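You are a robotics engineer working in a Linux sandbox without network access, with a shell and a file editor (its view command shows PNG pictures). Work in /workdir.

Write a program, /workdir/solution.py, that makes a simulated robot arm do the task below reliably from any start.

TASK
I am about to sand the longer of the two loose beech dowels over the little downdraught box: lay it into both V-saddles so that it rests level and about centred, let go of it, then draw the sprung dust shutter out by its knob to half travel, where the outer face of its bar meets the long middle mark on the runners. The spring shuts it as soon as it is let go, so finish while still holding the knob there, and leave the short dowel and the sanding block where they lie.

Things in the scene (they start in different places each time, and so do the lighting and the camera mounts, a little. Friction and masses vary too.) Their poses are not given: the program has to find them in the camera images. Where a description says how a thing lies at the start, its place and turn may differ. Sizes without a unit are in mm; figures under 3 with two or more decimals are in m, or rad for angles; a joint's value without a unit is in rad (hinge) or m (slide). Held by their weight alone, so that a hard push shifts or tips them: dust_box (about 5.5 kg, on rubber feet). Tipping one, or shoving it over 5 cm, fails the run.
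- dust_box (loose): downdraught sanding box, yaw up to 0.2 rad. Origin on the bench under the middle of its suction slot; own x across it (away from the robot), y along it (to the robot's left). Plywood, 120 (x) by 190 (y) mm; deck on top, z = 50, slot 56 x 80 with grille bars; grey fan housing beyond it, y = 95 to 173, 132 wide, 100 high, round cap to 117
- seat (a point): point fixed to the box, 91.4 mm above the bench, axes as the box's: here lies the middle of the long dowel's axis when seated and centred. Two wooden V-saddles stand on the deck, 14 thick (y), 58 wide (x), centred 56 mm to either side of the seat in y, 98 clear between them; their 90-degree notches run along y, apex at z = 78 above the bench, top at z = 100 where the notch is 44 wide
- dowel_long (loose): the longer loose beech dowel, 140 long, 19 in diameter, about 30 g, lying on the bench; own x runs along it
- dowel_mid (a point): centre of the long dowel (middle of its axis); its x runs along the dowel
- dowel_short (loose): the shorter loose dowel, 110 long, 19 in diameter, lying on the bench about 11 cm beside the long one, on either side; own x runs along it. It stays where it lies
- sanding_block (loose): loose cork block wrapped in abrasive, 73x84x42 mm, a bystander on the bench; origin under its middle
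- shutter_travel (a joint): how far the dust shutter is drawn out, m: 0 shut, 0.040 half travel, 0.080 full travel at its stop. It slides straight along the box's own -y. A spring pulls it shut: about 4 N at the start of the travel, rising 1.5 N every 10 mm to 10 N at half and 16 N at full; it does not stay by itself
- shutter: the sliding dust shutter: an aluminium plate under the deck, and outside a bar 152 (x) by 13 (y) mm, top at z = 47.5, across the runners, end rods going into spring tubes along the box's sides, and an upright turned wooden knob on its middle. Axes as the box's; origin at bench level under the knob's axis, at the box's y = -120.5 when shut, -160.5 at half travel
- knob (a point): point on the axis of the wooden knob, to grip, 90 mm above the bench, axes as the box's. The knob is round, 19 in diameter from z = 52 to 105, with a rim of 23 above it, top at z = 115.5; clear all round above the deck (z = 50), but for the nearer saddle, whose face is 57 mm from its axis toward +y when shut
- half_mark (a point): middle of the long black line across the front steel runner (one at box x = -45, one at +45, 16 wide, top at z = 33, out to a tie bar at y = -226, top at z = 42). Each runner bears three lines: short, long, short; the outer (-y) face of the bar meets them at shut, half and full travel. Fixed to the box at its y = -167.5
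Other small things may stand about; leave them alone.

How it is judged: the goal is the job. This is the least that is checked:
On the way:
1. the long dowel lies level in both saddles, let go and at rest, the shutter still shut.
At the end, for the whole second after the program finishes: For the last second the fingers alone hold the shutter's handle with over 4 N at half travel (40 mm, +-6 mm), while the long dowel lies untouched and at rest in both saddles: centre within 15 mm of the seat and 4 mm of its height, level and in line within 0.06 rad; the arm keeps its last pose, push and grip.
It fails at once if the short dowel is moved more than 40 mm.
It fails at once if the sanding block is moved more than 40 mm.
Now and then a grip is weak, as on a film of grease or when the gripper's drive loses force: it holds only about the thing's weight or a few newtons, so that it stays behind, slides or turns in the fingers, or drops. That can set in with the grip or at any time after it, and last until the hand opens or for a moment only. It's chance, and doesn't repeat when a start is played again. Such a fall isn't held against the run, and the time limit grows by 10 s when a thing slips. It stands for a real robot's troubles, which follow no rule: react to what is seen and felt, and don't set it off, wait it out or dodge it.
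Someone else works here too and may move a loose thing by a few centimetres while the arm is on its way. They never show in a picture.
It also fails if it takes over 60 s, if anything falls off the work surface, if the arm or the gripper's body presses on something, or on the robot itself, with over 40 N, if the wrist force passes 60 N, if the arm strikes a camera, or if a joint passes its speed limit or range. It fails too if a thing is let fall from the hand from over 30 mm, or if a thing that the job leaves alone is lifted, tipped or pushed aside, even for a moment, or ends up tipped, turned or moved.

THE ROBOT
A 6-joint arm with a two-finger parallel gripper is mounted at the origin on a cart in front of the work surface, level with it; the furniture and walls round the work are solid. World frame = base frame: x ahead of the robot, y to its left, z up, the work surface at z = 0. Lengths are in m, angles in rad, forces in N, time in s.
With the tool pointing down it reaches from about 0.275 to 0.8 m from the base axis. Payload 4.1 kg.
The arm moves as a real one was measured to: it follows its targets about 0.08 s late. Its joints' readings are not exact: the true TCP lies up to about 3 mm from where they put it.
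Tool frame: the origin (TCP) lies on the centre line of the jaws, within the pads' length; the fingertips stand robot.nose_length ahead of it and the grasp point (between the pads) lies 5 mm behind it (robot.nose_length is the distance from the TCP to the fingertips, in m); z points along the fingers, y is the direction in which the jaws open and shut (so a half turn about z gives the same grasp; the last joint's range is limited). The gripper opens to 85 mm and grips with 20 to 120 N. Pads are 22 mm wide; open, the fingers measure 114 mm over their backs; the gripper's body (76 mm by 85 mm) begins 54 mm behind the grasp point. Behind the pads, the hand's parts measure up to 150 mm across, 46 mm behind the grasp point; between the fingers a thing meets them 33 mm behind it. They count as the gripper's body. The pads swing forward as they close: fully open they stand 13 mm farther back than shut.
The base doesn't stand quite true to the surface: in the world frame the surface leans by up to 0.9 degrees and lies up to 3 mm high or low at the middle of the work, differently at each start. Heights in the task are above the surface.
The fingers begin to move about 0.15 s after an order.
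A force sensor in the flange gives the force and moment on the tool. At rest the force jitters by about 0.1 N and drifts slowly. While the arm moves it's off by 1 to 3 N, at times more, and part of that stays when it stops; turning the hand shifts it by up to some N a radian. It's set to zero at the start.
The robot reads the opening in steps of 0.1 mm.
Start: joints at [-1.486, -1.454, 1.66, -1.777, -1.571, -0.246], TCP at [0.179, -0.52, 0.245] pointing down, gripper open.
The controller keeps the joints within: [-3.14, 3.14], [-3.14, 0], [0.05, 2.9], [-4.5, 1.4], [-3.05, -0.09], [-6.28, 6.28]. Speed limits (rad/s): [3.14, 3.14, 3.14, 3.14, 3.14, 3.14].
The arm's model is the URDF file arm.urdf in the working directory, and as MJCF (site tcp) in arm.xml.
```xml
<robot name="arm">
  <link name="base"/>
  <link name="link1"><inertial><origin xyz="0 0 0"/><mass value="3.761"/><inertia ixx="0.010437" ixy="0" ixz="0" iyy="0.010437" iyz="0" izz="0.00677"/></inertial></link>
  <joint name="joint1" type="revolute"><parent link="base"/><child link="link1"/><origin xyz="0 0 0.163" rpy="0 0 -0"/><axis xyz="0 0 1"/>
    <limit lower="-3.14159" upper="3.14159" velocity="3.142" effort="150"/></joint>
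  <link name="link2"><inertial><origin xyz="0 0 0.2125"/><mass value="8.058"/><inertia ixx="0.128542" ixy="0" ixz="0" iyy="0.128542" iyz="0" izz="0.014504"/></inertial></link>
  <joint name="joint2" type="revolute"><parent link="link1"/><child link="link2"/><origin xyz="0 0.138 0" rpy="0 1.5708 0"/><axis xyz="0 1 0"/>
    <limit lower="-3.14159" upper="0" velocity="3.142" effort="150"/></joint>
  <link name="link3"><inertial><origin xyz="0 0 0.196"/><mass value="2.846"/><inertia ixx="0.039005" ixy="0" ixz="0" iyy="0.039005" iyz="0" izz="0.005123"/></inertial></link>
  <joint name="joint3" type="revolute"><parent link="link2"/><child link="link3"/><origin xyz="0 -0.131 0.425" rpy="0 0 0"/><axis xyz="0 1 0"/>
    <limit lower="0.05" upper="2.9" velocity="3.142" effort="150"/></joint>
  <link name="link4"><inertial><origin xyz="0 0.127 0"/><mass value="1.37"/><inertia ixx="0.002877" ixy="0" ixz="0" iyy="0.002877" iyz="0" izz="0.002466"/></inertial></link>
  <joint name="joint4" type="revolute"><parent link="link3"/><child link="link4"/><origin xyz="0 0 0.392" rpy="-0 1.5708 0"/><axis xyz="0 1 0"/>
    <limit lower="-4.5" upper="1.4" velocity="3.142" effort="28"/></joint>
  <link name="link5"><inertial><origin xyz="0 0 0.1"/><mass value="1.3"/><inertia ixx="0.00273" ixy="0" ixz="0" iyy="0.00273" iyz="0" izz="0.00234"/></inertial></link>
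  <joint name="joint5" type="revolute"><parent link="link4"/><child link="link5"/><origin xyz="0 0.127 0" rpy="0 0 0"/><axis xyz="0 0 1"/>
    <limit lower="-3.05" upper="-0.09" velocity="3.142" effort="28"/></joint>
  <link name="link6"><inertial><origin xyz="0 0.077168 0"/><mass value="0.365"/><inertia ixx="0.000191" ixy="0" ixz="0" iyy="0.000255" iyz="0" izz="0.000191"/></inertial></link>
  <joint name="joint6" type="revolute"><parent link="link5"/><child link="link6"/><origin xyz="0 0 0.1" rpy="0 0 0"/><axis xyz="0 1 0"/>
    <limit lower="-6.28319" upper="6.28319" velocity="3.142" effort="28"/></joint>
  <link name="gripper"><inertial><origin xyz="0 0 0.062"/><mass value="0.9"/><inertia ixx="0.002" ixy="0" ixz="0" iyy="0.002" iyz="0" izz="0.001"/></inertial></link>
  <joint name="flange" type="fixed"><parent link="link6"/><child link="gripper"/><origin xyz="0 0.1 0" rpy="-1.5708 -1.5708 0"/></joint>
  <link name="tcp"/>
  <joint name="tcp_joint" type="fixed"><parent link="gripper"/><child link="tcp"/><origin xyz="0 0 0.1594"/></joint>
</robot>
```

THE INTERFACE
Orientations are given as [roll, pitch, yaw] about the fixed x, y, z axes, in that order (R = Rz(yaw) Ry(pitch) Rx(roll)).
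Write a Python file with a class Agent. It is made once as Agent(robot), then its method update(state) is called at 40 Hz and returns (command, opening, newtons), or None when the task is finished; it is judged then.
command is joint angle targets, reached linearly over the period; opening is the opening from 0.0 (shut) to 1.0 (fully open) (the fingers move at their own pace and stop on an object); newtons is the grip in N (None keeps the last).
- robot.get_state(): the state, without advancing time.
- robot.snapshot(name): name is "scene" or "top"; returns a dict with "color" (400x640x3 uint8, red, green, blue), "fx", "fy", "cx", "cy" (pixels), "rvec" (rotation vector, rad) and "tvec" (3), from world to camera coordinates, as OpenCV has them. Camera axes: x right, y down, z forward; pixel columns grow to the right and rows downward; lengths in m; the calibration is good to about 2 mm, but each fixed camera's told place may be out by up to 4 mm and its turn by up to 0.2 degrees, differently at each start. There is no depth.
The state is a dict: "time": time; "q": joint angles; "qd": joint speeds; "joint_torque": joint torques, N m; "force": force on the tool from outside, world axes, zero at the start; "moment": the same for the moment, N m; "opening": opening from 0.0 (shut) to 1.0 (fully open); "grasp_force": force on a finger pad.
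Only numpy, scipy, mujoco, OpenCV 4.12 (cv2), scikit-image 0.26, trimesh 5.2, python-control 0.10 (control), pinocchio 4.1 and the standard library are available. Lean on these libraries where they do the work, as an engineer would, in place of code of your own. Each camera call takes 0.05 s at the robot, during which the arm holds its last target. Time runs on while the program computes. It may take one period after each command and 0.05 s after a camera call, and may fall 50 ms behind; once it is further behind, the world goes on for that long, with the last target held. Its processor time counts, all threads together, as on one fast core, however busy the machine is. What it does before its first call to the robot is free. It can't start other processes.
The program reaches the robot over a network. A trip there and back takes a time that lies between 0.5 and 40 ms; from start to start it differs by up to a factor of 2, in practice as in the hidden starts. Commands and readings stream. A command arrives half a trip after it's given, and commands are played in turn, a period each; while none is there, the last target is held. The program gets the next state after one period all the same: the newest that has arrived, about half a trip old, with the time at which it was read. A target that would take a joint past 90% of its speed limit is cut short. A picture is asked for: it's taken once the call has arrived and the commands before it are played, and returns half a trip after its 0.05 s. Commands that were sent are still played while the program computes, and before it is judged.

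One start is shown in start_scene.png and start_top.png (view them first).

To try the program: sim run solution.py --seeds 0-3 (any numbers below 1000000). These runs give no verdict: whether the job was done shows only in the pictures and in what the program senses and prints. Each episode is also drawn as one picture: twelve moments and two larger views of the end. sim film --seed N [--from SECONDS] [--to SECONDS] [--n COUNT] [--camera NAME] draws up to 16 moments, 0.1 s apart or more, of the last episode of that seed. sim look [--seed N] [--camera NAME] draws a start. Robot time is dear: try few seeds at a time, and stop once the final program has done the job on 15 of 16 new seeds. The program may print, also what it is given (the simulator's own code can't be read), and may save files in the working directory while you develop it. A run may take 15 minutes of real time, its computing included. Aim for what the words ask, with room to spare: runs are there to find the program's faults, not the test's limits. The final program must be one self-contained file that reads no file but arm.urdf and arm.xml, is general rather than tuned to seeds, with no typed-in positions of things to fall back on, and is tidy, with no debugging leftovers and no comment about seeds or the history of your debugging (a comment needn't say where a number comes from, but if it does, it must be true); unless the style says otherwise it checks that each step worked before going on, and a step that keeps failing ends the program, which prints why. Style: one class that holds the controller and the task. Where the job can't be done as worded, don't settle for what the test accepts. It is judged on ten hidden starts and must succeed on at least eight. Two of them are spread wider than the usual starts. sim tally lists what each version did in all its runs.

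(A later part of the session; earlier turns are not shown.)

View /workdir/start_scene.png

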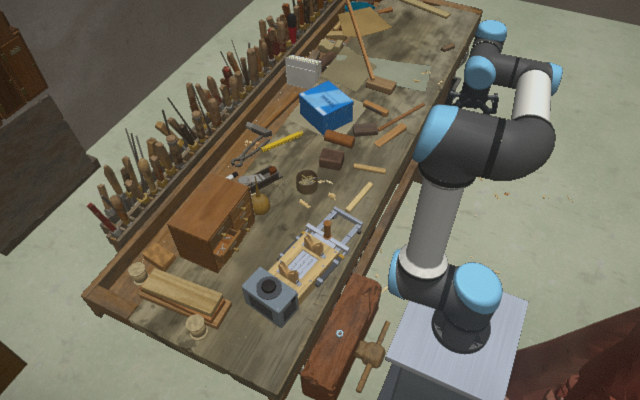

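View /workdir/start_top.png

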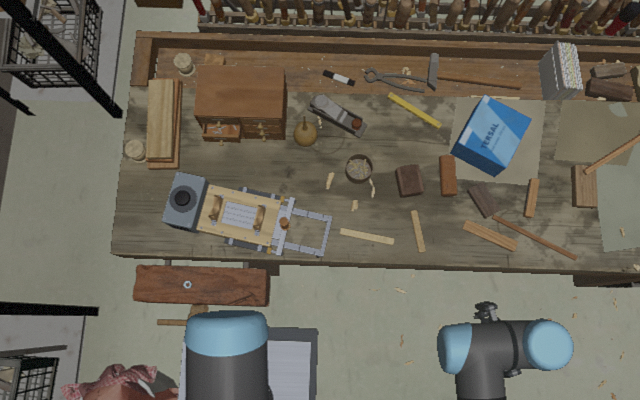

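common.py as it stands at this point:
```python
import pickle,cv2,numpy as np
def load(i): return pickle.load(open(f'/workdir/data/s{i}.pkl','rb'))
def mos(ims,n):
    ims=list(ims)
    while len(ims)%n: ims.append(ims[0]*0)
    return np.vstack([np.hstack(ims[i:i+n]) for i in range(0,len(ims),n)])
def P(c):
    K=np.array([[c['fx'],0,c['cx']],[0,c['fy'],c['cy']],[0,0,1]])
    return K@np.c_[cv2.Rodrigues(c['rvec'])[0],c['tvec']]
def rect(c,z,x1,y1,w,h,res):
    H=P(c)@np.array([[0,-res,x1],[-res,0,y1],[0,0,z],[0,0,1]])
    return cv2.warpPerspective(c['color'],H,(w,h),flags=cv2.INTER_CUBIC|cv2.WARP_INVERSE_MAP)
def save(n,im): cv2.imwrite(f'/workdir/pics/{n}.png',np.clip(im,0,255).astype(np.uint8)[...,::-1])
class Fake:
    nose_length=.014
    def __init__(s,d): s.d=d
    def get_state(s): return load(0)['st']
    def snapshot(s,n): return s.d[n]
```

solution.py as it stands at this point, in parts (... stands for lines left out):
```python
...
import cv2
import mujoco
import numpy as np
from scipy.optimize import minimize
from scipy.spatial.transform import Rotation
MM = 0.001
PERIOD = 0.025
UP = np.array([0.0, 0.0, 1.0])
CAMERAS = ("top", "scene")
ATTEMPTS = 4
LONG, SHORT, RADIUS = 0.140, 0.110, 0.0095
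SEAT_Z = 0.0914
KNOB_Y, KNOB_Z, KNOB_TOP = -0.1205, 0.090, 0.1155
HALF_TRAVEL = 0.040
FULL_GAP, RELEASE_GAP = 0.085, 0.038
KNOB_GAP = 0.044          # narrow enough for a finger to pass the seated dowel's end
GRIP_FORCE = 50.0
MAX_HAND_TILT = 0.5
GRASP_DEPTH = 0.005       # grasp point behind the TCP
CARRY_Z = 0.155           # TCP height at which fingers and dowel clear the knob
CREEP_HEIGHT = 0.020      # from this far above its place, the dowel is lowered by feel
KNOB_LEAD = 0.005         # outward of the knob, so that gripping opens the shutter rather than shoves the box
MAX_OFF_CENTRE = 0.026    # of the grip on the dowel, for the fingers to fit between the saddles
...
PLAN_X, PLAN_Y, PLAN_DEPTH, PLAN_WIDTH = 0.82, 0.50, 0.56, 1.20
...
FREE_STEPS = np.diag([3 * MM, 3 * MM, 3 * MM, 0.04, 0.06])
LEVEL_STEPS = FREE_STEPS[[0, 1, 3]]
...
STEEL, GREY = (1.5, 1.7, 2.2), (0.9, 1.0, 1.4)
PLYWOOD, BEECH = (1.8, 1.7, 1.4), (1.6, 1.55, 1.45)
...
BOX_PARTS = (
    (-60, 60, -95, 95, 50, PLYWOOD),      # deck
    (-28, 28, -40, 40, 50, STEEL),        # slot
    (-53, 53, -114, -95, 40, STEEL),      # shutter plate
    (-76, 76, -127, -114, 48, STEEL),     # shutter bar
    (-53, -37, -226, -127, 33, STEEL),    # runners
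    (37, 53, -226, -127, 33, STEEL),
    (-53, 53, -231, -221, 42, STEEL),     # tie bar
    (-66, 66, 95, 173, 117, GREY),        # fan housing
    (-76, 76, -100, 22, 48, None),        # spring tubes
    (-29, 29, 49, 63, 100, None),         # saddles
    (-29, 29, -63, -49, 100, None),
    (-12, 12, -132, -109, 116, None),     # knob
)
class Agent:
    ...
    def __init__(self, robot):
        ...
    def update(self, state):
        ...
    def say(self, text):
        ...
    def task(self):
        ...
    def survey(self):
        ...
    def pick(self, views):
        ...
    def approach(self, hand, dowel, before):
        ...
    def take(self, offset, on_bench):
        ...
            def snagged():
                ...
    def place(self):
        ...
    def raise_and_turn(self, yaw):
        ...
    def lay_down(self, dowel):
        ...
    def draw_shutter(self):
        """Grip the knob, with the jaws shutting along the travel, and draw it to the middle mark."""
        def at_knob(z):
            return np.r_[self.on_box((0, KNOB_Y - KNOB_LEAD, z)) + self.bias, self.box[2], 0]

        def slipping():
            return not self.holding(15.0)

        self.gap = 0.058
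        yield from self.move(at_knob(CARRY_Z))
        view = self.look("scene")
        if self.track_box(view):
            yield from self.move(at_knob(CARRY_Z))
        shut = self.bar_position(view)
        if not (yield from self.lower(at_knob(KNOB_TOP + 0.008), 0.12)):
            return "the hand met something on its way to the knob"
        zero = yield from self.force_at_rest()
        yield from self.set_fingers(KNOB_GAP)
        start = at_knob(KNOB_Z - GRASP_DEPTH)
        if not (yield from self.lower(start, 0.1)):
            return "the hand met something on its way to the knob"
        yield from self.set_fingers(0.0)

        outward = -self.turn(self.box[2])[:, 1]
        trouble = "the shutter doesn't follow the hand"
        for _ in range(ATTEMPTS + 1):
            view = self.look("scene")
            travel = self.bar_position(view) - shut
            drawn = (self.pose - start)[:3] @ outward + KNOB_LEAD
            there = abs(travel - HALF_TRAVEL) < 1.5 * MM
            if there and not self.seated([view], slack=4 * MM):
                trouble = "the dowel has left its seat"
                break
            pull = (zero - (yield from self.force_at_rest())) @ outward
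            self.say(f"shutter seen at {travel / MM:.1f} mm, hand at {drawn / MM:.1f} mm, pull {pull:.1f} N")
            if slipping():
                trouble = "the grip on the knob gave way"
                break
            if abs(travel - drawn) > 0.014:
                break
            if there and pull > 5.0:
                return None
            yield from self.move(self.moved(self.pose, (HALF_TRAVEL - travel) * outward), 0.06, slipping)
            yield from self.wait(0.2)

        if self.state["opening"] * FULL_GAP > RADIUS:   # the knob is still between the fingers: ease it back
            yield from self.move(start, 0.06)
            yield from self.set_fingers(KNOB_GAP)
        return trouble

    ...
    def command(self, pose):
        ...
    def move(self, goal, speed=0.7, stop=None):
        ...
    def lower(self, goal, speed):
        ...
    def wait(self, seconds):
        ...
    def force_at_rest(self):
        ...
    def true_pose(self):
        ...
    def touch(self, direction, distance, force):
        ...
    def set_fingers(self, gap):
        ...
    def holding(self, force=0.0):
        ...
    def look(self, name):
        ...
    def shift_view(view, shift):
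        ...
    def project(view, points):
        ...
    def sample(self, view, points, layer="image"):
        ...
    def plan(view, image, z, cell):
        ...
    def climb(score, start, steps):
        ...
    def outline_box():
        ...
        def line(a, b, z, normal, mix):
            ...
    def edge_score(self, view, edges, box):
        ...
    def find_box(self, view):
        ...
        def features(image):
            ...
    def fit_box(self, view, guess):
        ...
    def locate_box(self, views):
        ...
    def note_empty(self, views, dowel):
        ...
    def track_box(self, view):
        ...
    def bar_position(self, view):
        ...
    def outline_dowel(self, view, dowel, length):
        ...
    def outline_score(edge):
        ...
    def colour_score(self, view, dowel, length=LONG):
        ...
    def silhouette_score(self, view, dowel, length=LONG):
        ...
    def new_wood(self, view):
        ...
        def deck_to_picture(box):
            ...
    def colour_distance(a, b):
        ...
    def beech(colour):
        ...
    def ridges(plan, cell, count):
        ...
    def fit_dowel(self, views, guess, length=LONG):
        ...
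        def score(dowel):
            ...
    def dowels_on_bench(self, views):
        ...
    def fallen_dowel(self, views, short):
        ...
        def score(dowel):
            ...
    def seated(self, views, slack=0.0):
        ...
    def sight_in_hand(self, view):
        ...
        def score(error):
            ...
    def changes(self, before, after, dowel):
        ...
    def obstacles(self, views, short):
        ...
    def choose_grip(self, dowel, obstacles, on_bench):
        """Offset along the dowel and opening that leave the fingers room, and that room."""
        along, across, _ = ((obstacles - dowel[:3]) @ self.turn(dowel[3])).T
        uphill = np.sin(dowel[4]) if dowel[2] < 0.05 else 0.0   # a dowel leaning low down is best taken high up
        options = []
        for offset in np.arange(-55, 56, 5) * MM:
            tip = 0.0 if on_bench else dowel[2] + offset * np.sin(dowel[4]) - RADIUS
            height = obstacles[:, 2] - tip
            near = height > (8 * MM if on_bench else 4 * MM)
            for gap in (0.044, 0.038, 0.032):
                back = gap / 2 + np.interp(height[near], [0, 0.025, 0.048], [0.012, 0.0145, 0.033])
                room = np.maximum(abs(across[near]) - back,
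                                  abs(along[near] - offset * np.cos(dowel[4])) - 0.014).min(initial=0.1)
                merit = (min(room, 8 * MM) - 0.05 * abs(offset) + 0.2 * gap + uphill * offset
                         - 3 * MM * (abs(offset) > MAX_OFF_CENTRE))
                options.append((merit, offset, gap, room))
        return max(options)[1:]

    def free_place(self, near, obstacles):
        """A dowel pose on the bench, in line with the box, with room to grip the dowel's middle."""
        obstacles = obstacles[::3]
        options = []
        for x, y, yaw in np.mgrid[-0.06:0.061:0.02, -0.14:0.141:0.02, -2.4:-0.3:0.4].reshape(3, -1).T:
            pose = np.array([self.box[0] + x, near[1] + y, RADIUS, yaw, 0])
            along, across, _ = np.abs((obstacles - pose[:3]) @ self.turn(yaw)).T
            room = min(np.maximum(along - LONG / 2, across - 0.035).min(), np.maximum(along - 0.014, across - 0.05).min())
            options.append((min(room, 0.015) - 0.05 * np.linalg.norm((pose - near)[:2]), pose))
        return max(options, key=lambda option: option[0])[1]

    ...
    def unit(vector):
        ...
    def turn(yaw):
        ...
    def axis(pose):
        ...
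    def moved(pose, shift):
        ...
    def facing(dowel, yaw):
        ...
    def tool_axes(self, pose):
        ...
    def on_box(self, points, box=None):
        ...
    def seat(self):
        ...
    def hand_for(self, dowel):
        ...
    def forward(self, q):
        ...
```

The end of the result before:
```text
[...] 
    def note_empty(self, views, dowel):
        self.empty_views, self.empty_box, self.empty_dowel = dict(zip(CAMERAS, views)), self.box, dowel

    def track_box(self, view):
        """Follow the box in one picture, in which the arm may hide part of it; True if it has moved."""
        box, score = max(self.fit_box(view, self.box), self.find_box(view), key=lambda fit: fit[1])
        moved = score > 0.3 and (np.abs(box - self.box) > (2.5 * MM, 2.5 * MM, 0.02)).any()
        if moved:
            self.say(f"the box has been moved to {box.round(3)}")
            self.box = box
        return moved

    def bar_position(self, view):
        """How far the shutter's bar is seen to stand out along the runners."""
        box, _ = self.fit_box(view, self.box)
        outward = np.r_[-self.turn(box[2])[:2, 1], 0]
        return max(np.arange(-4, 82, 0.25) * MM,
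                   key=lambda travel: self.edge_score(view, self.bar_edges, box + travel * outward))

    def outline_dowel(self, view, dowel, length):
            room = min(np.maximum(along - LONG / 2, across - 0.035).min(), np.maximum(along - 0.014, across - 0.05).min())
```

```bash
cd /workdir; python3 - <<'E'
s=open('solution.py').read()
def rep(a,b):
    global s
    assert a in s,a
    s=s.replace(a,b)
rep("np.mgrid[-0.06:0.061:0.02,","np.mgrid[-0.04:0.081:0.02,")
rep("across - 0.035).min(), np.maximum(along - 0.014, across - 0.05).min())","across - 0.035).min(),   # round the dowel\n                       np.maximum(along - 0.014, across - 0.05).min())       # round the fingers")
rep("                back = gap / 2","                # The fingers' backs stand further out with height above their tips.\n                back = gap / 2")
rep("self.gap = 0.058\n","self.gap = 0.058   # wide until the fingertips have passed the knob's top\n")
open('solution.py','w').write(s)
E
python3 -m pyflakes solution.py 2>&1 | head; md5sum solution.py; sim run solution.py --seeds 1000-1007 | tee f1.log
```

```text
9e9c203da738eaeead57ffc721fee5e6  solution.py
seed 1000: ran (25.12 s, 2.19 s of it while the program computed)
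  peaks (forces smoothed over 0.04 s; joint_speed as a share of its limit): {'wrist_N': 20.56, 'joint_speed': 0.53}; upsets: ['dowel_long was moved 30 mm at 1.7 s']
  printed:
      0.0 s  box at [ 0.475  0.046 -0.111], long dowel at [ 0.514 -0.311  0.025 -1.073 -0.   ]; grip 5 mm off its middle, 9 mm of room
      2.2 s  something has been moved
      3.5 s  box at [ 0.475  0.046 -0.111], long dowel at [ 0.504 -0.287  0.021 -1.093 -0.   ]; grip 0 mm off its middle, 8 mm of room
     11.9 s  held dowel seen 2.6 mm along, -2.9 mm aside, tilted 0.00
     17.1 s  dowel seen in the saddles, 3.4 mm along, 0.5 mm aside, skew -0.003
     22.2 s  shutter seen at 6.2 mm, hand at 5.0 mm, pull 4.9 N
     23.5 s  dowel seen in the saddles, 2.2 mm along, 1.5 mm aside, skew -0.011
     23.8 s  shutter seen at 40.5 mm, hand at 38.8 mm, pull 10.5 N
     23.8 s  done
seed 1001: ran (38.06 s, 2.98 s of it while the program computed)
  peaks (forces smoothed over 0.04 s; joint_speed as a share of its limit): {'wrist_N': 11.27, 'joint_speed': 0.57}; upsets: ['dowel_long was moved 31 mm at 1.6 s']
  printed:
      0.0 s  box at [0.465 0.112 0.142], long dowel at [ 0.449 -0.464  0.011 -0.779 -0.   ]; grip 15 mm off its middle, 8 mm of room
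      1.9 s  something has been moved
      3.0 s  box at [0.465 0.112 0.142], long dowel at [ 0.465 -0.436  0.014 -0.784 -0.   ]; grip 55 mm off its middle, 0 mm of room
     14.2 s  the dowel had to be moved to where its middle can be gripped
     15.9 s  box at [0.465 0.112 0.141], long dowel at [ 0.423 -0.476  0.015 -1.216 -0.   ]; grip 0 mm off its middle, 22 mm of room
     24.9 s  held dowel seen -0.1 mm along, 0.8 mm aside, tilted 0.00
     29.9 s  dowel seen in the saddles, -3.1 mm along, 0.8 mm aside, skew -0.005
     35.2 s  shutter seen at 7.0 mm, hand at 5.0 mm, pull 5.2 N
     36.4 s  dowel seen in the saddles, -4.0 mm along, 0.8 mm aside, skew -0.004
     36.8 s  shutter seen at 39.2 mm, hand at 38.0 mm, pull 10.7 N
     36.8 s  done
seed 1002: ran (22.1 s, 1.26 s of it while the program computed)
  peaks (forces smoothed over 0.04 s; joint_speed as a share of its limit): {'wrist_N': 16.11, 'joint_speed': 0.72}
  printed:
      0.0 s  box at [ 0.437 -0.022 -0.039], long dowel at [ 0.446 -0.426  0.016 -2.747 -0.   ]; grip 0 mm off its middle, 20 mm of room
      9.5 s  held dowel seen -1.6 mm along, 2.1 mm aside, tilted 0.00
     14.3 s  dowel seen in the saddles, -2.0 mm along, 0.6 mm aside, skew -0.012
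     19.2 s  shutter seen at 6.8 mm, hand at 5.0 mm, pull 5.1 N
     20.5 s  dowel seen in the saddles, -2.9 mm along, 1.6 mm aside, skew -0.013
     20.8 s  shutter seen at 39.5 mm, hand at 38.3 mm, pull 10.7 N
     20.8 s  done
seed 1003: ran (25.76 s, 2.08 s of it while the program computed)
  peaks (forces smoothed over 0.04 s; joint_speed as a share of its limit): {'wrist_N': 13.61, 'joint_speed': 0.72}; upsets: ['dowel_long was moved 34 mm at 1.8 s']
  printed:
      0.0 s  box at [0.465 0.038 0.065], long dowel at [ 0.44  -0.452  0.012 -2.771 -0.   ]; grip 0 mm off its middle, 45 mm of room
      2.7 s  something has been moved
      3.7 s  box at [0.465 0.038 0.065], long dowel at [ 0.424 -0.422  0.013 -2.775 -0.   ]; grip 0 mm off its middle, 33 mm of room
     12.8 s  held dowel seen -3.0 mm along, 1.3 mm aside, tilted 0.00
     17.5 s  dowel seen in the saddles, -0.4 mm along, 0.9 mm aside, skew 0.001
     22.7 s  shutter seen at 2.2 mm, hand at 5.0 mm, pull 3.8 N
     24.1 s  dowel seen in the saddles, -2.1 mm along, 0.9 mm aside, skew -0.005
     24.4 s  shutter seen at 38.8 mm, hand at 42.7 mm, pull 10.4 N
     24.4 s  done
seed 1004: ran (24.62 s, 1.9 s of it while the program computed)
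  peaks (forces smoothed over 0.04 s; joint_speed as a share of its limit): {'wrist_N': 12.81, 'joint_speed': 0.55}; upsets: ['dowel_long was moved 32 mm at 1.6 s']
  printed:
      0.0 s  box at [ 0.506  0.004 -0.048], long dowel at [ 0.513 -0.363  0.013 -1.07  -0.   ]; grip -5 mm off its middle, 9 mm of room
      1.9 s  something has been moved
      3.1 s  box at [ 0.506  0.004 -0.048], long dowel at [ 0.482 -0.373  0.014 -1.07  -0.   ]; grip 0 mm off its middle, 27 mm of room
     11.8 s  held dowel seen -1.7 mm along, -2.4 mm aside, tilted 0.00
     16.6 s  dowel seen in the saddles, -0.6 mm along, 0.4 mm aside, skew -0.006
     21.7 s  shutter seen at 5.2 mm, hand at 5.0 mm, pull 4.5 N
     23.0 s  dowel seen in the saddles, -2.0 mm along, 1.2 mm aside, skew -0.004
     23.3 s  shutter seen at 39.5 mm, hand at 39.8 mm, pull 10.3 N
     23.3 s  done
seed 1005: ran (24.3 s, 1.25 s of it while the program computed)
  peaks (forces smoothed over 0.04 s; joint_speed as a share of its limit): {'wrist_N': 12.55, 'joint_speed': 0.68}
  printed:
      0.0 s  box at [0.499 0.141 0.143], long dowel at [ 0.473 -0.48   0.012 -2.454 -0.   ]; grip 5 mm off its middle, 12 mm of room
     10.3 s  held dowel seen 1.5 mm along, 0.6 mm aside, tilted 0.00
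     16.0 s  dowel seen in the saddles, -1.9 mm along, 0.4 mm aside, skew -0.007
     21.5 s  shutter seen at 9.2 mm, hand at 5.0 mm, pull 5.3 N
     22.7 s  dowel seen in the saddles, -3.2 mm along, 1.0 mm aside, skew -0.011
     23.0 s  shutter seen at 39.8 mm, hand at 35.8 mm, pull 10.5 N
     23.0 s  done
seed 1006: ran (25.2 s, 2.0 s of it while the program computed)
  peaks (forces smoothed over 0.04 s; joint_speed as a share of its limit): {'wrist_N': 13.74, 'joint_speed': 0.67}; upsets: ['dowel_long was moved 27 mm at 1.9 s']
  printed:
      0.0 s  box at [ 0.5    0.02  -0.104], long dowel at [ 0.485 -0.31   0.011 -0.429 -0.   ]; grip 0 mm off its middle, 29 mm of room
      2.3 s  something has been moved
      3.6 s  box at [ 0.5    0.02  -0.104], long dowel at [ 0.511 -0.316  0.012 -0.446 -0.   ]; grip 0 mm off its middle, 13 mm of room
     12.5 s  held dowel seen -5.7 mm along, 0.4 mm aside, tilted 0.00
     16.9 s  dowel seen in the saddles, -1.9 mm along, 0.2 mm aside, skew -0.004
     22.2 s  shutter seen at 2.0 mm, hand at 5.0 mm, pull 4.2 N
     23.6 s  dowel seen in the saddles, -3.0 mm along, 0.8 mm aside, skew -0.026
     23.9 s  shutter seen at 38.8 mm, hand at 43.0 mm, pull 10.3 N
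     23.9 s  done
seed 1007: ran (37.53 s, 3.01 s of it while the program computed)
  peaks (forces smoothed over 0.04 s; joint_speed as a share of its limit): {'wrist_N': 17.24, 'joint_speed': 0.6}; upsets: ['dowel_long was moved 19 mm at 1.7 s']
  printed:
      0.0 s  box at [ 0.443  0.008 -0.116], long dowel at [ 0.515 -0.274  0.019 -1.622 -0.   ]; grip 20 mm off its middle, 8 mm of room
      2.2 s  something has been moved
      3.5 s  box at [ 0.443  0.008 -0.116], long dowel at [ 0.523 -0.258  0.018 -1.613 -0.   ]; grip 40 mm off its middle, 11 mm of room
     14.2 s  the dowel had to be moved to where its middle can be gripped
     16.1 s  box at [ 0.443  0.008 -0.116], long dowel at [ 0.482 -0.316  0.019 -1.219 -0.   ]; grip 0 mm off its middle, 19 mm of room
     24.4 s  held dowel seen 2.9 mm along, 0.5 mm aside, tilted 0.00
     29.4 s  dowel seen in the saddles, 0.1 mm along, 0.3 mm aside, skew -0.006
     34.6 s  shutter seen at 4.2 mm, hand at 5.0 mm, pull 4.4 N
     35.9 s  dowel seen in the saddles, -1.0 mm along, 1.2 mm aside, skew -0.014
     36.2 s  shutter seen at 39.5 mm, hand at 40.7 mm, pull 10.6 N
     36.2 s  done
seed 1000 drawn, picture: /workdir/pics/film_60_1000.png
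seed 1001 drawn, picture: /workdir/pics/film_60_1001.png
seed 1002 drawn, picture: /workdir/pics/film_60_1002.png
seed 1003 drawn, picture: /workdir/pics/film_60_1003.png
seed 1004 drawn, picture: /workdir/pics/film_60_1004.png
seed 1005 drawn, picture: /workdir/pics/film_60_1005.png
seed 1006 drawn, picture: /workdir/pics/film_60_1006.png
seed 1007 drawn, picture: /workdir/pics/film_60_1007.png
8 run
```

```bash
cd /workdir; sim film --seed 1001 --from 3.5 --to 16.4 --n 2 --camera top;  python3 -c "
import glob,cv2
for f in glob.glob('pics/part*1001*'): print(f,cv2.imread(f).shape)"
```

View /workdir/pics/film_60_1001.png

```text
picture: /workdir/pics/part_1_1001.png
pics/part_1_1001.png (450, 1200, 3)
```

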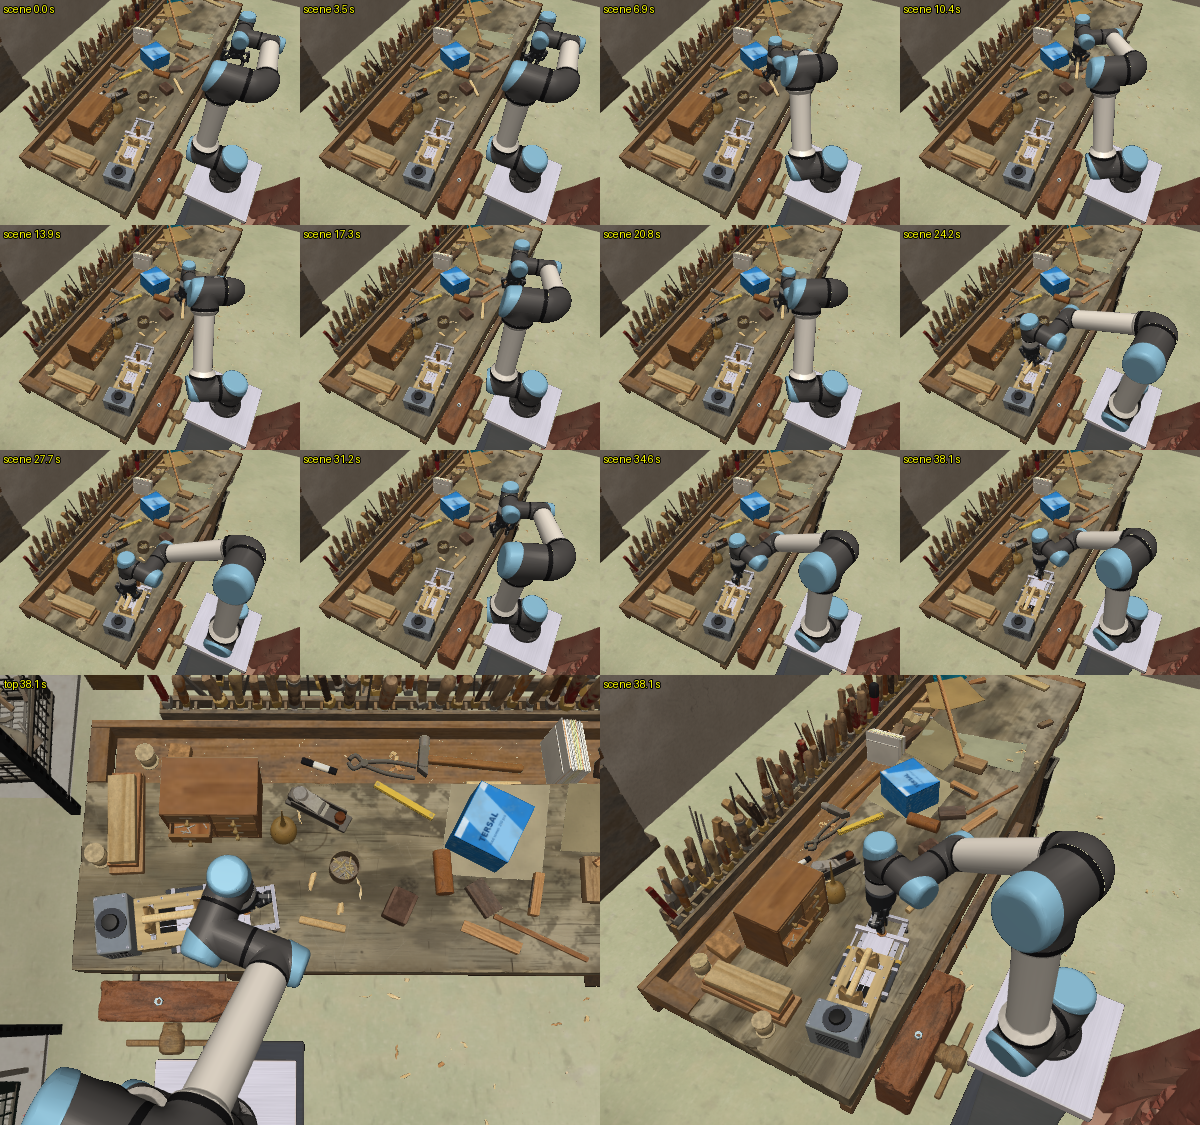

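```bash
cd /workdir; python3 -c "
import cv2,numpy as np
im=cv2.imread('pics/part_1_1001.png');a,b=im[140:310,290:540],im[140:310,890:1140]
d=np.clip(128+2*(b.astype(int)-a),0,255).astype(np.uint8)
cv2.imwrite('pics/a.png',cv2.resize(np.hstack([a,b,d]),None,fx=2.5,fy=2.5))"; sim run solution.py --seeds 1008-1015 | tee f2.log
```

View /workdir/pics/a.png

```text
seed 1008: ran (45.29 s, 4.03 s of it while the program computed)
  peaks (forces smoothed over 0.04 s; joint_speed as a share of its limit): {'wrist_N': 13.97, 'joint_speed': 0.66}; upsets: ['dowel_long was moved 19 mm at 1.7 s']
  printed:
      0.0 s  box at [0.485 0.098 0.196], long dowel at [ 0.475 -0.349  0.012 -1.877 -0.   ]; grip 40 mm off its middle, 9 mm of room
      2.1 s  something has been moved
      3.2 s  box at [0.485 0.098 0.195], long dowel at [ 0.492 -0.358  0.011 -1.864 -0.   ]; grip 55 mm off its middle, 11 mm of room
     10.3 s  the dowel didn't come up firmly held
     11.7 s  box at [0.485 0.098 0.195], long dowel at [ 0.493 -0.359  0.011 -1.865 -0.   ]; grip 55 mm off its middle, 10 mm of room
     22.2 s  the dowel had to be moved to where its middle can be gripped
     23.9 s  box at [0.485 0.098 0.196], long dowel at [ 0.446 -0.358  0.012 -1.619 -0.   ]; grip 0 mm off its middle, 15 mm of room
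     32.5 s  held dowel seen -3.1 mm along, -0.2 mm aside, tilted 0.00
     37.1 s  dowel seen in the saddles, -2.4 mm along, 0.1 mm aside, skew -0.011
     42.4 s  shutter seen at 6.2 mm, hand at 5.0 mm, pull 4.9 N
     43.7 s  dowel seen in the saddles, -3.7 mm along, 0.0 mm aside, skew -0.002
     44.0 s  shutter seen at 39.5 mm, hand at 38.8 mm, pull 10.2 N
     44.0 s  done
seed 1009: ran (26.62 s, 2.06 s of it while the program computed)
  peaks (forces smoothed over 0.04 s; joint_speed as a share of its limit): {'wrist_N': 15.96, 'joint_speed': 0.73}; upsets: ['dowel_long was moved 32 mm at 2.0 s']
  printed:
      0.0 s  box at [0.467 0.105 0.096], long dowel at [ 0.46  -0.422  0.009 -3.013 -0.   ]; grip 0 mm off its middle, 41 mm of room
      2.9 s  something has been moved
      3.9 s  box at [0.467 0.105 0.096], long dowel at [ 0.435 -0.443  0.007 -3.013 -0.   ]; grip 0 mm off its middle, 67 mm of room
     13.6 s  held dowel seen 2.3 mm along, -1.4 mm aside, tilted 0.00
     18.4 s  dowel seen in the saddles, -3.6 mm along, 0.2 mm aside, skew -0.011
     23.7 s  shutter seen at 7.0 mm, hand at 5.0 mm, pull 4.5 N
     25.0 s  dowel seen in the saddles, -4.5 mm along, 0.4 mm aside, skew -0.014
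     25.3 s  shutter seen at 38.8 mm, hand at 38.0 mm, pull 10.2 N
     25.3 s  done
seed 1010: ran (21.07 s, 1.23 s of it while the program computed)
  peaks (forces smoothed over 0.04 s; joint_speed as a share of its limit): {'wrist_N': 11.59, 'joint_speed': 0.54}
  printed:
      0.0 s  box at [ 0.463  0.039 -0.155], long dowel at [ 0.492 -0.335  0.016 -0.998 -0.   ]; grip 0 mm off its middle, 21 mm of room
      8.5 s  held dowel seen -0.1 mm along, 1.2 mm aside, tilted 0.00
     13.0 s  dowel seen in the saddles, -1.0 mm along, 0.4 mm aside, skew -0.006
     18.1 s  shutter seen at 4.2 mm, hand at 5.0 mm, pull 4.1 N
     19.4 s  dowel seen in the saddles, -1.1 mm along, 1.1 mm aside, skew -0.020
     19.8 s  shutter seen at 39.5 mm, hand at 40.8 mm, pull 10.5 N
     19.8 s  done
seed 1011: ran (33.12 s, 3.25 s of it while the program computed)
  peaks (forces smoothed over 0.04 s; joint_speed as a share of its limit): {'wrist_N': 14.28, 'joint_speed': 0.5}; upsets: ['dowel_long was moved 32 mm at 1.8 s']
  printed:
      0.0 s  box at [ 0.497 -0.005 -0.165], long dowel at [ 0.507 -0.353  0.016 -1.404 -0.   ]; grip -15 mm off its middle, 9 mm of room
      2.2 s  something has been moved
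      3.4 s  box at [ 0.497 -0.005 -0.166], long dowel at [ 0.477 -0.363  0.017 -1.396 -0.   ]; grip 0 mm off its middle, 30 mm of room
     10.6 s  the dowel didn't come up firmly held
     12.0 s  box at [ 0.497 -0.005 -0.166], long dowel at [ 0.482 -0.365  0.014 -1.414 -0.   ]; grip 0 mm off its middle, 27 mm of room
     20.5 s  held dowel seen -2.0 mm along, -4.1 mm aside, tilted 0.00
     25.1 s  dowel seen in the saddles, 1.5 mm along, 0.4 mm aside, skew -0.002
     30.1 s  shutter seen at 2.0 mm, hand at 5.0 mm, pull 4.7 N
     31.5 s  dowel seen in the saddles, -0.8 mm along, 1.2 mm aside, skew -0.028
     31.8 s  shutter seen at 39.8 mm, hand at 43.0 mm, pull 10.6 N
     31.8 s  done
seed 1012: ran (21.89 s, 1.31 s of it while the program computed)
  peaks (forces smoothed over 0.04 s; joint_speed as a share of its limit): {'wrist_N': 22.7, 'joint_speed': 0.56}
  printed:
      0.0 s  box at [0.502 0.125 0.147], long dowel at [ 0.418 -0.239  0.021 -1.183 -0.   ]; grip 0 mm off its middle, 65 mm of room
      8.4 s  held dowel seen -0.0 mm along, -0.5 mm aside, tilted 0.00
     13.6 s  dowel seen in the saddles, -2.8 mm along, 0.5 mm aside, skew -0.007
     19.0 s  shutter seen at 6.8 mm, hand at 5.0 mm, pull 4.8 N
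     20.3 s  dowel seen in the saddles, -2.9 mm along, 0.2 mm aside, skew -0.006
     20.6 s  shutter seen at 40.2 mm, hand at 38.2 mm, pull 10.5 N
     20.6 s  done
seed 1013: ran (25.24 s, 2.09 s of it while the program computed)
  peaks (forces smoothed over 0.04 s; joint_speed as a share of its limit): {'wrist_N': 14.04, 'joint_speed': 0.56}; upsets: ['dowel_long was moved 30 mm at 1.7 s']
  printed:
      0.0 s  box at [ 0.48   0.104 -0.022], long dowel at [ 0.444 -0.311  0.013 -1.043 -0.   ]; grip 0 mm off its middle, 18 mm of room
      2.0 s  something has been moved
      3.2 s  box at [ 0.48   0.104 -0.021], long dowel at [ 0.473 -0.305  0.013 -1.04  -0.   ]; grip 0 mm off its middle, 39 mm of room
     12.1 s  held dowel seen -1.1 mm along, 0.9 mm aside, tilted 0.00
     17.0 s  dowel seen in the saddles, -0.6 mm along, 1.5 mm aside, skew 0.000
     22.3 s  shutter seen at 4.8 mm, hand at 5.0 mm, pull 5.0 N
     23.6 s  dowel seen in the saddles, -2.1 mm along, 2.4 mm aside, skew -0.018
     23.9 s  shutter seen at 40.5 mm, hand at 40.2 mm, pull 10.5 N
     23.9 s  done
seed 1014: ran (22.75 s, 1.21 s of it while the program computed)
  peaks (forces smoothed over 0.04 s; joint_speed as a share of its limit): {'wrist_N': 16.92, 'joint_speed': 0.67}
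  printed:
      0.0 s  box at [0.48  0.168 0.202], long dowel at [ 0.435 -0.209  0.018 -1.818 -0.   ]; grip 0 mm off its middle, 77 mm of room
      8.9 s  held dowel seen 0.4 mm along, -0.9 mm aside, tilted 0.00
     14.5 s  dowel seen in the saddles, -0.8 mm along, 0.1 mm aside, skew -0.003
     19.9 s  shutter seen at 5.8 mm, hand at 5.0 mm, pull 4.4 N
     21.1 s  dowel seen in the saddles, -2.0 mm along, -0.0 mm aside, skew -0.008
     21.4 s  shutter seen at 39.0 mm, hand at 39.2 mm, pull 10.3 N
     21.4 s  done
seed 1015: ran (24.98 s, 1.97 s of it while the program computed)
  peaks (forces smoothed over 0.04 s; joint_speed as a share of its limit): {'wrist_N': 12.14, 'joint_speed': 0.68}; upsets: ['dowel_long was moved 29 mm at 1.7 s']
  printed:
      0.0 s  box at [ 0.469  0.062 -0.162], long dowel at [ 0.443 -0.471  0.01  -2.315 -0.   ]; grip 0 mm off its middle, 20 mm of room
      2.3 s  something has been moved
      3.3 s  box at [ 0.469  0.062 -0.161], long dowel at [ 0.42  -0.454  0.011 -2.317 -0.   ]; grip 0 mm off its middle, 42 mm of room
     12.2 s  held dowel seen -2.9 mm along, 4.9 mm aside, tilted 0.00
     16.9 s  dowel seen in the saddles, 0.9 mm along, 0.4 mm aside, skew -0.006
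     22.0 s  shutter seen at 1.8 mm, hand at 5.0 mm, pull 4.8 N
     23.4 s  dowel seen in the saddles, -1.1 mm along, 1.0 mm aside, skew -0.019
     23.7 s  shutter seen at 40.0 mm, hand at 43.2 mm, pull 11.1 N
     23.7 s  done
seed 1008 drawn, picture: /workdir/pics/film_68_1008.png
seed 1009 drawn, picture: /workdir/pics/film_68_1009.png
seed 1010 drawn, picture: /workdir/pics/film_68_1010.png
seed 1011 drawn, picture: /workdir/pics/film_68_1011.png
seed 1012 drawn, picture: /workdir/pics/film_68_1012.png
seed 1013 drawn, picture: /workdir/pics/film_68_1013.png
seed 1014 drawn, picture: /workdir/pics/film_68_1014.png
seed 1015 drawn, picture: /workdir/pics/film_68_1015.png
8 run
```

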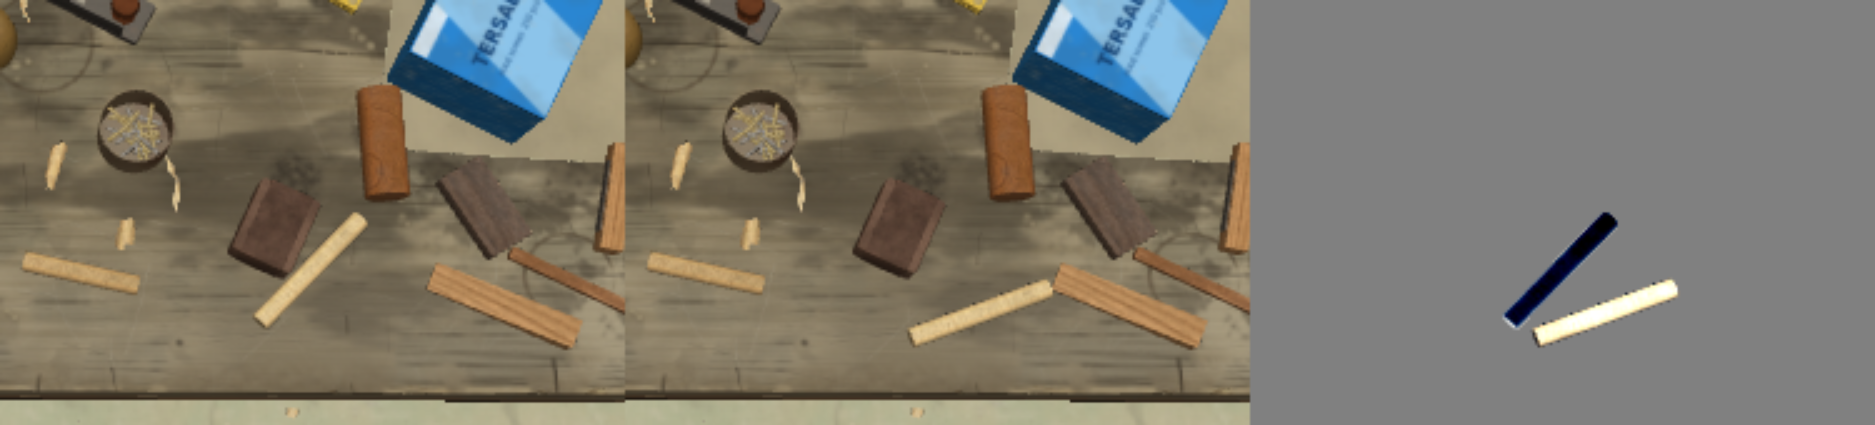

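```bash
cd /workdir; python3 - <<'E'
import subprocess,re,cv2,numpy as np
from common import mos
ims=[]
for s in range(1000,1016):
    o=subprocess.run(f'sim film --seed {s} --n 2 --camera scene',shell=True,capture_output=True,text=True).stdout
    im=cv2.imread(re.search(r'/\S+png',o)[0]);a,b=im[130:380,200:440],im[130:380,800:1040]
    d=np.clip(128+2*(b.astype(int)-a),0,255).astype(np.uint8);b=b.copy();cv2.putText(b,str(s),(3,14),0,.5,(0,255,255));ims.append(np.hstack([b,d]))
cv2.imwrite('pics/a.png',mos(ims,4))
E
md5sum solution.py; sim tally | tail -30
```

View /workdir/pics/a.png

```text
9e9c203da738eaeead57ffc721fee5e6  solution.py
versions 1-4: 35 runs
version 5, dev.py: 7 runs, on seeds 6-12; peak wrist force 22 N, highest fall 0 mm, largest shift of a thing to be left alone 0 mm
version 6, dev.py: 1 runs, on seeds 13; peak wrist force 54 N, highest fall 4 mm, largest shift of a thing to be left alone 0 mm
version 7, dev.py: 1 runs, on seeds 14; peak wrist force 65 N, highest fall 21 mm, largest shift of a thing to be left alone 0 mm
version 8, dev.py: 1 runs, on seeds 16; peak wrist force 30 N, highest fall 60 mm, largest shift of a thing to be left alone 0 mm
version 9, dev.py: 1 runs, on seeds 18; peak wrist force 14 N, highest fall 1 mm, largest shift of a thing to be left alone 0 mm
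version 10, dev.py: 1 runs, on seeds 14; peak wrist force 12 N, highest fall 59 mm, largest shift of a thing to be left alone 0 mm
version 11, dev.py: 1 runs, on seeds 22; peak wrist force 18 N, highest fall 28 mm, largest shift of a thing to be left alone 0 mm
version 12, dev.py: 1 runs, on seeds 19; peak wrist force 20 N, highest fall 12 mm, largest shift of a thing to be left alone 0 mm
version 13, dev.py: 1 runs, on seeds 14; peak wrist force 18 N, highest fall 59 mm, largest shift of a thing to be left alone 0 mm
version 14, dev.py: 1 runs, on seeds 21; peak wrist force 16 N, highest fall 26 mm, largest shift of a thing to be left alone 0 mm
version 15, dev.py: 1 runs, on seeds 14; peak wrist force 18 N, highest fall 59 mm, largest shift of a thing to be left alone 0 mm
version 16, solution.py as it stands: 16 runs, on seeds 1000-1015; peak wrist force 23 N, highest fall 5 mm, largest shift of a thing to be left alone 0 mm
```

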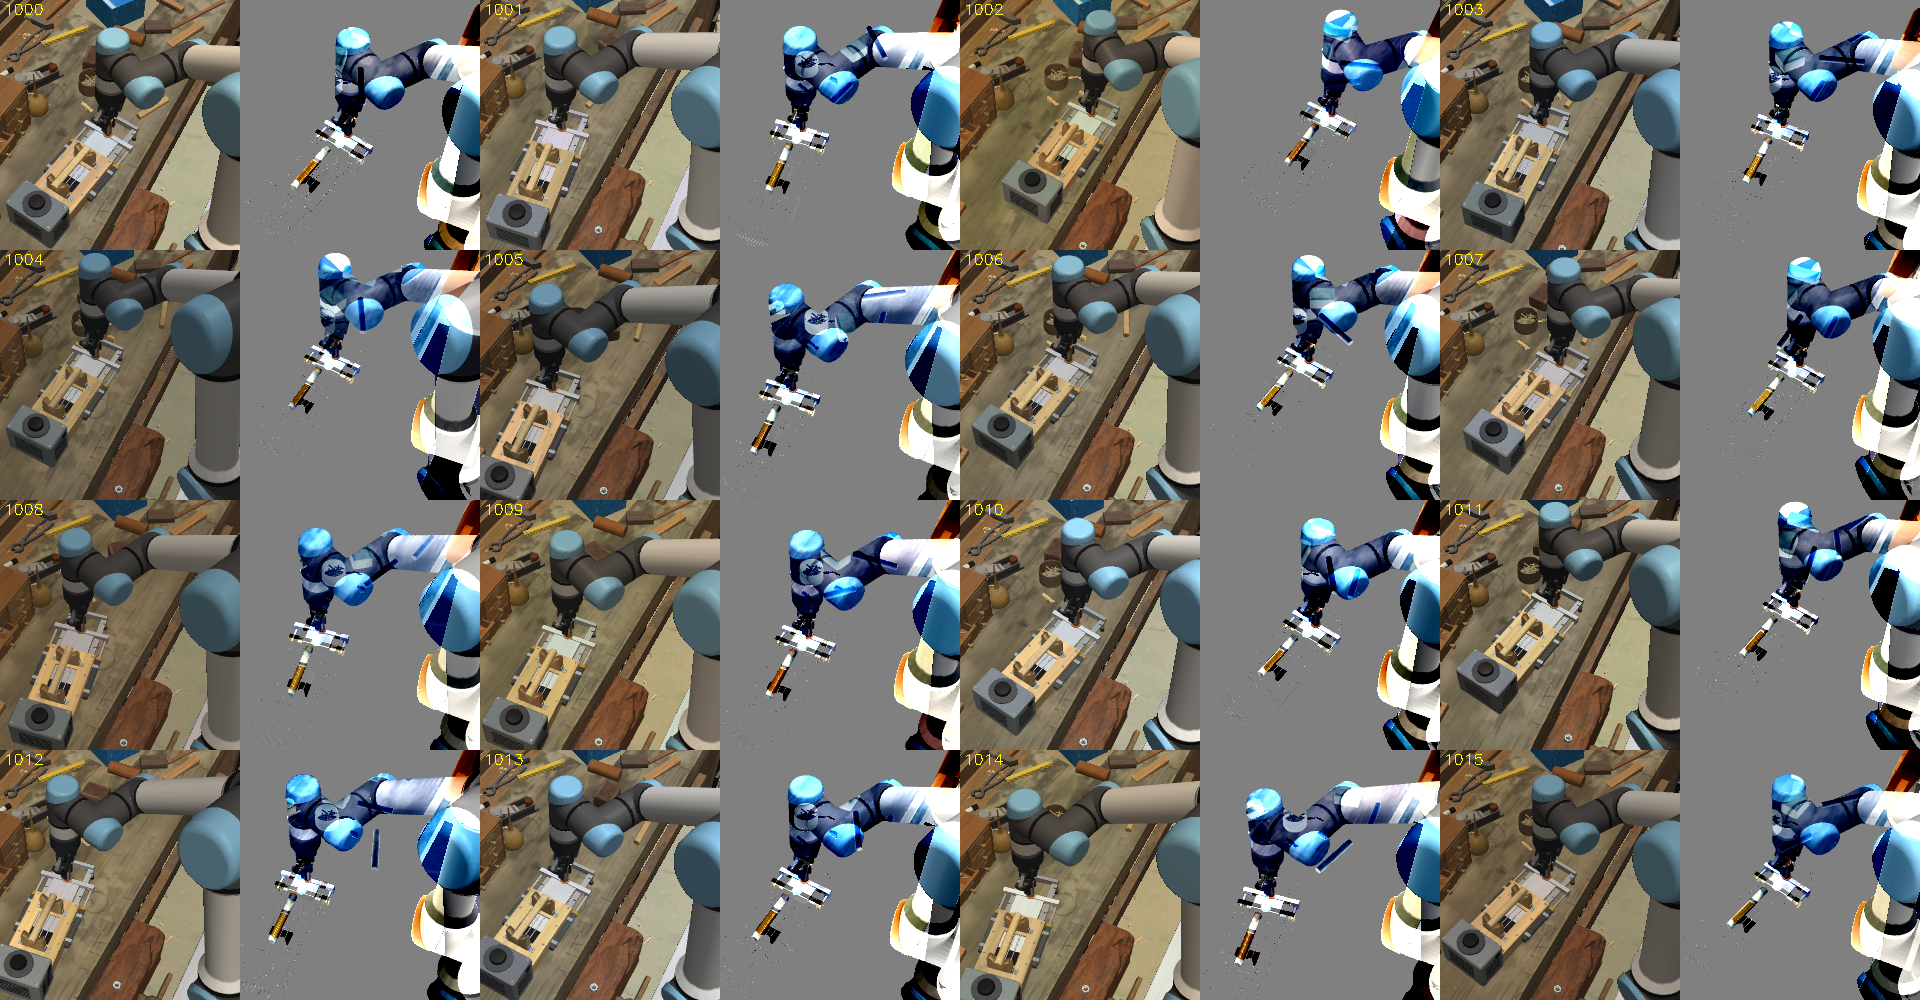

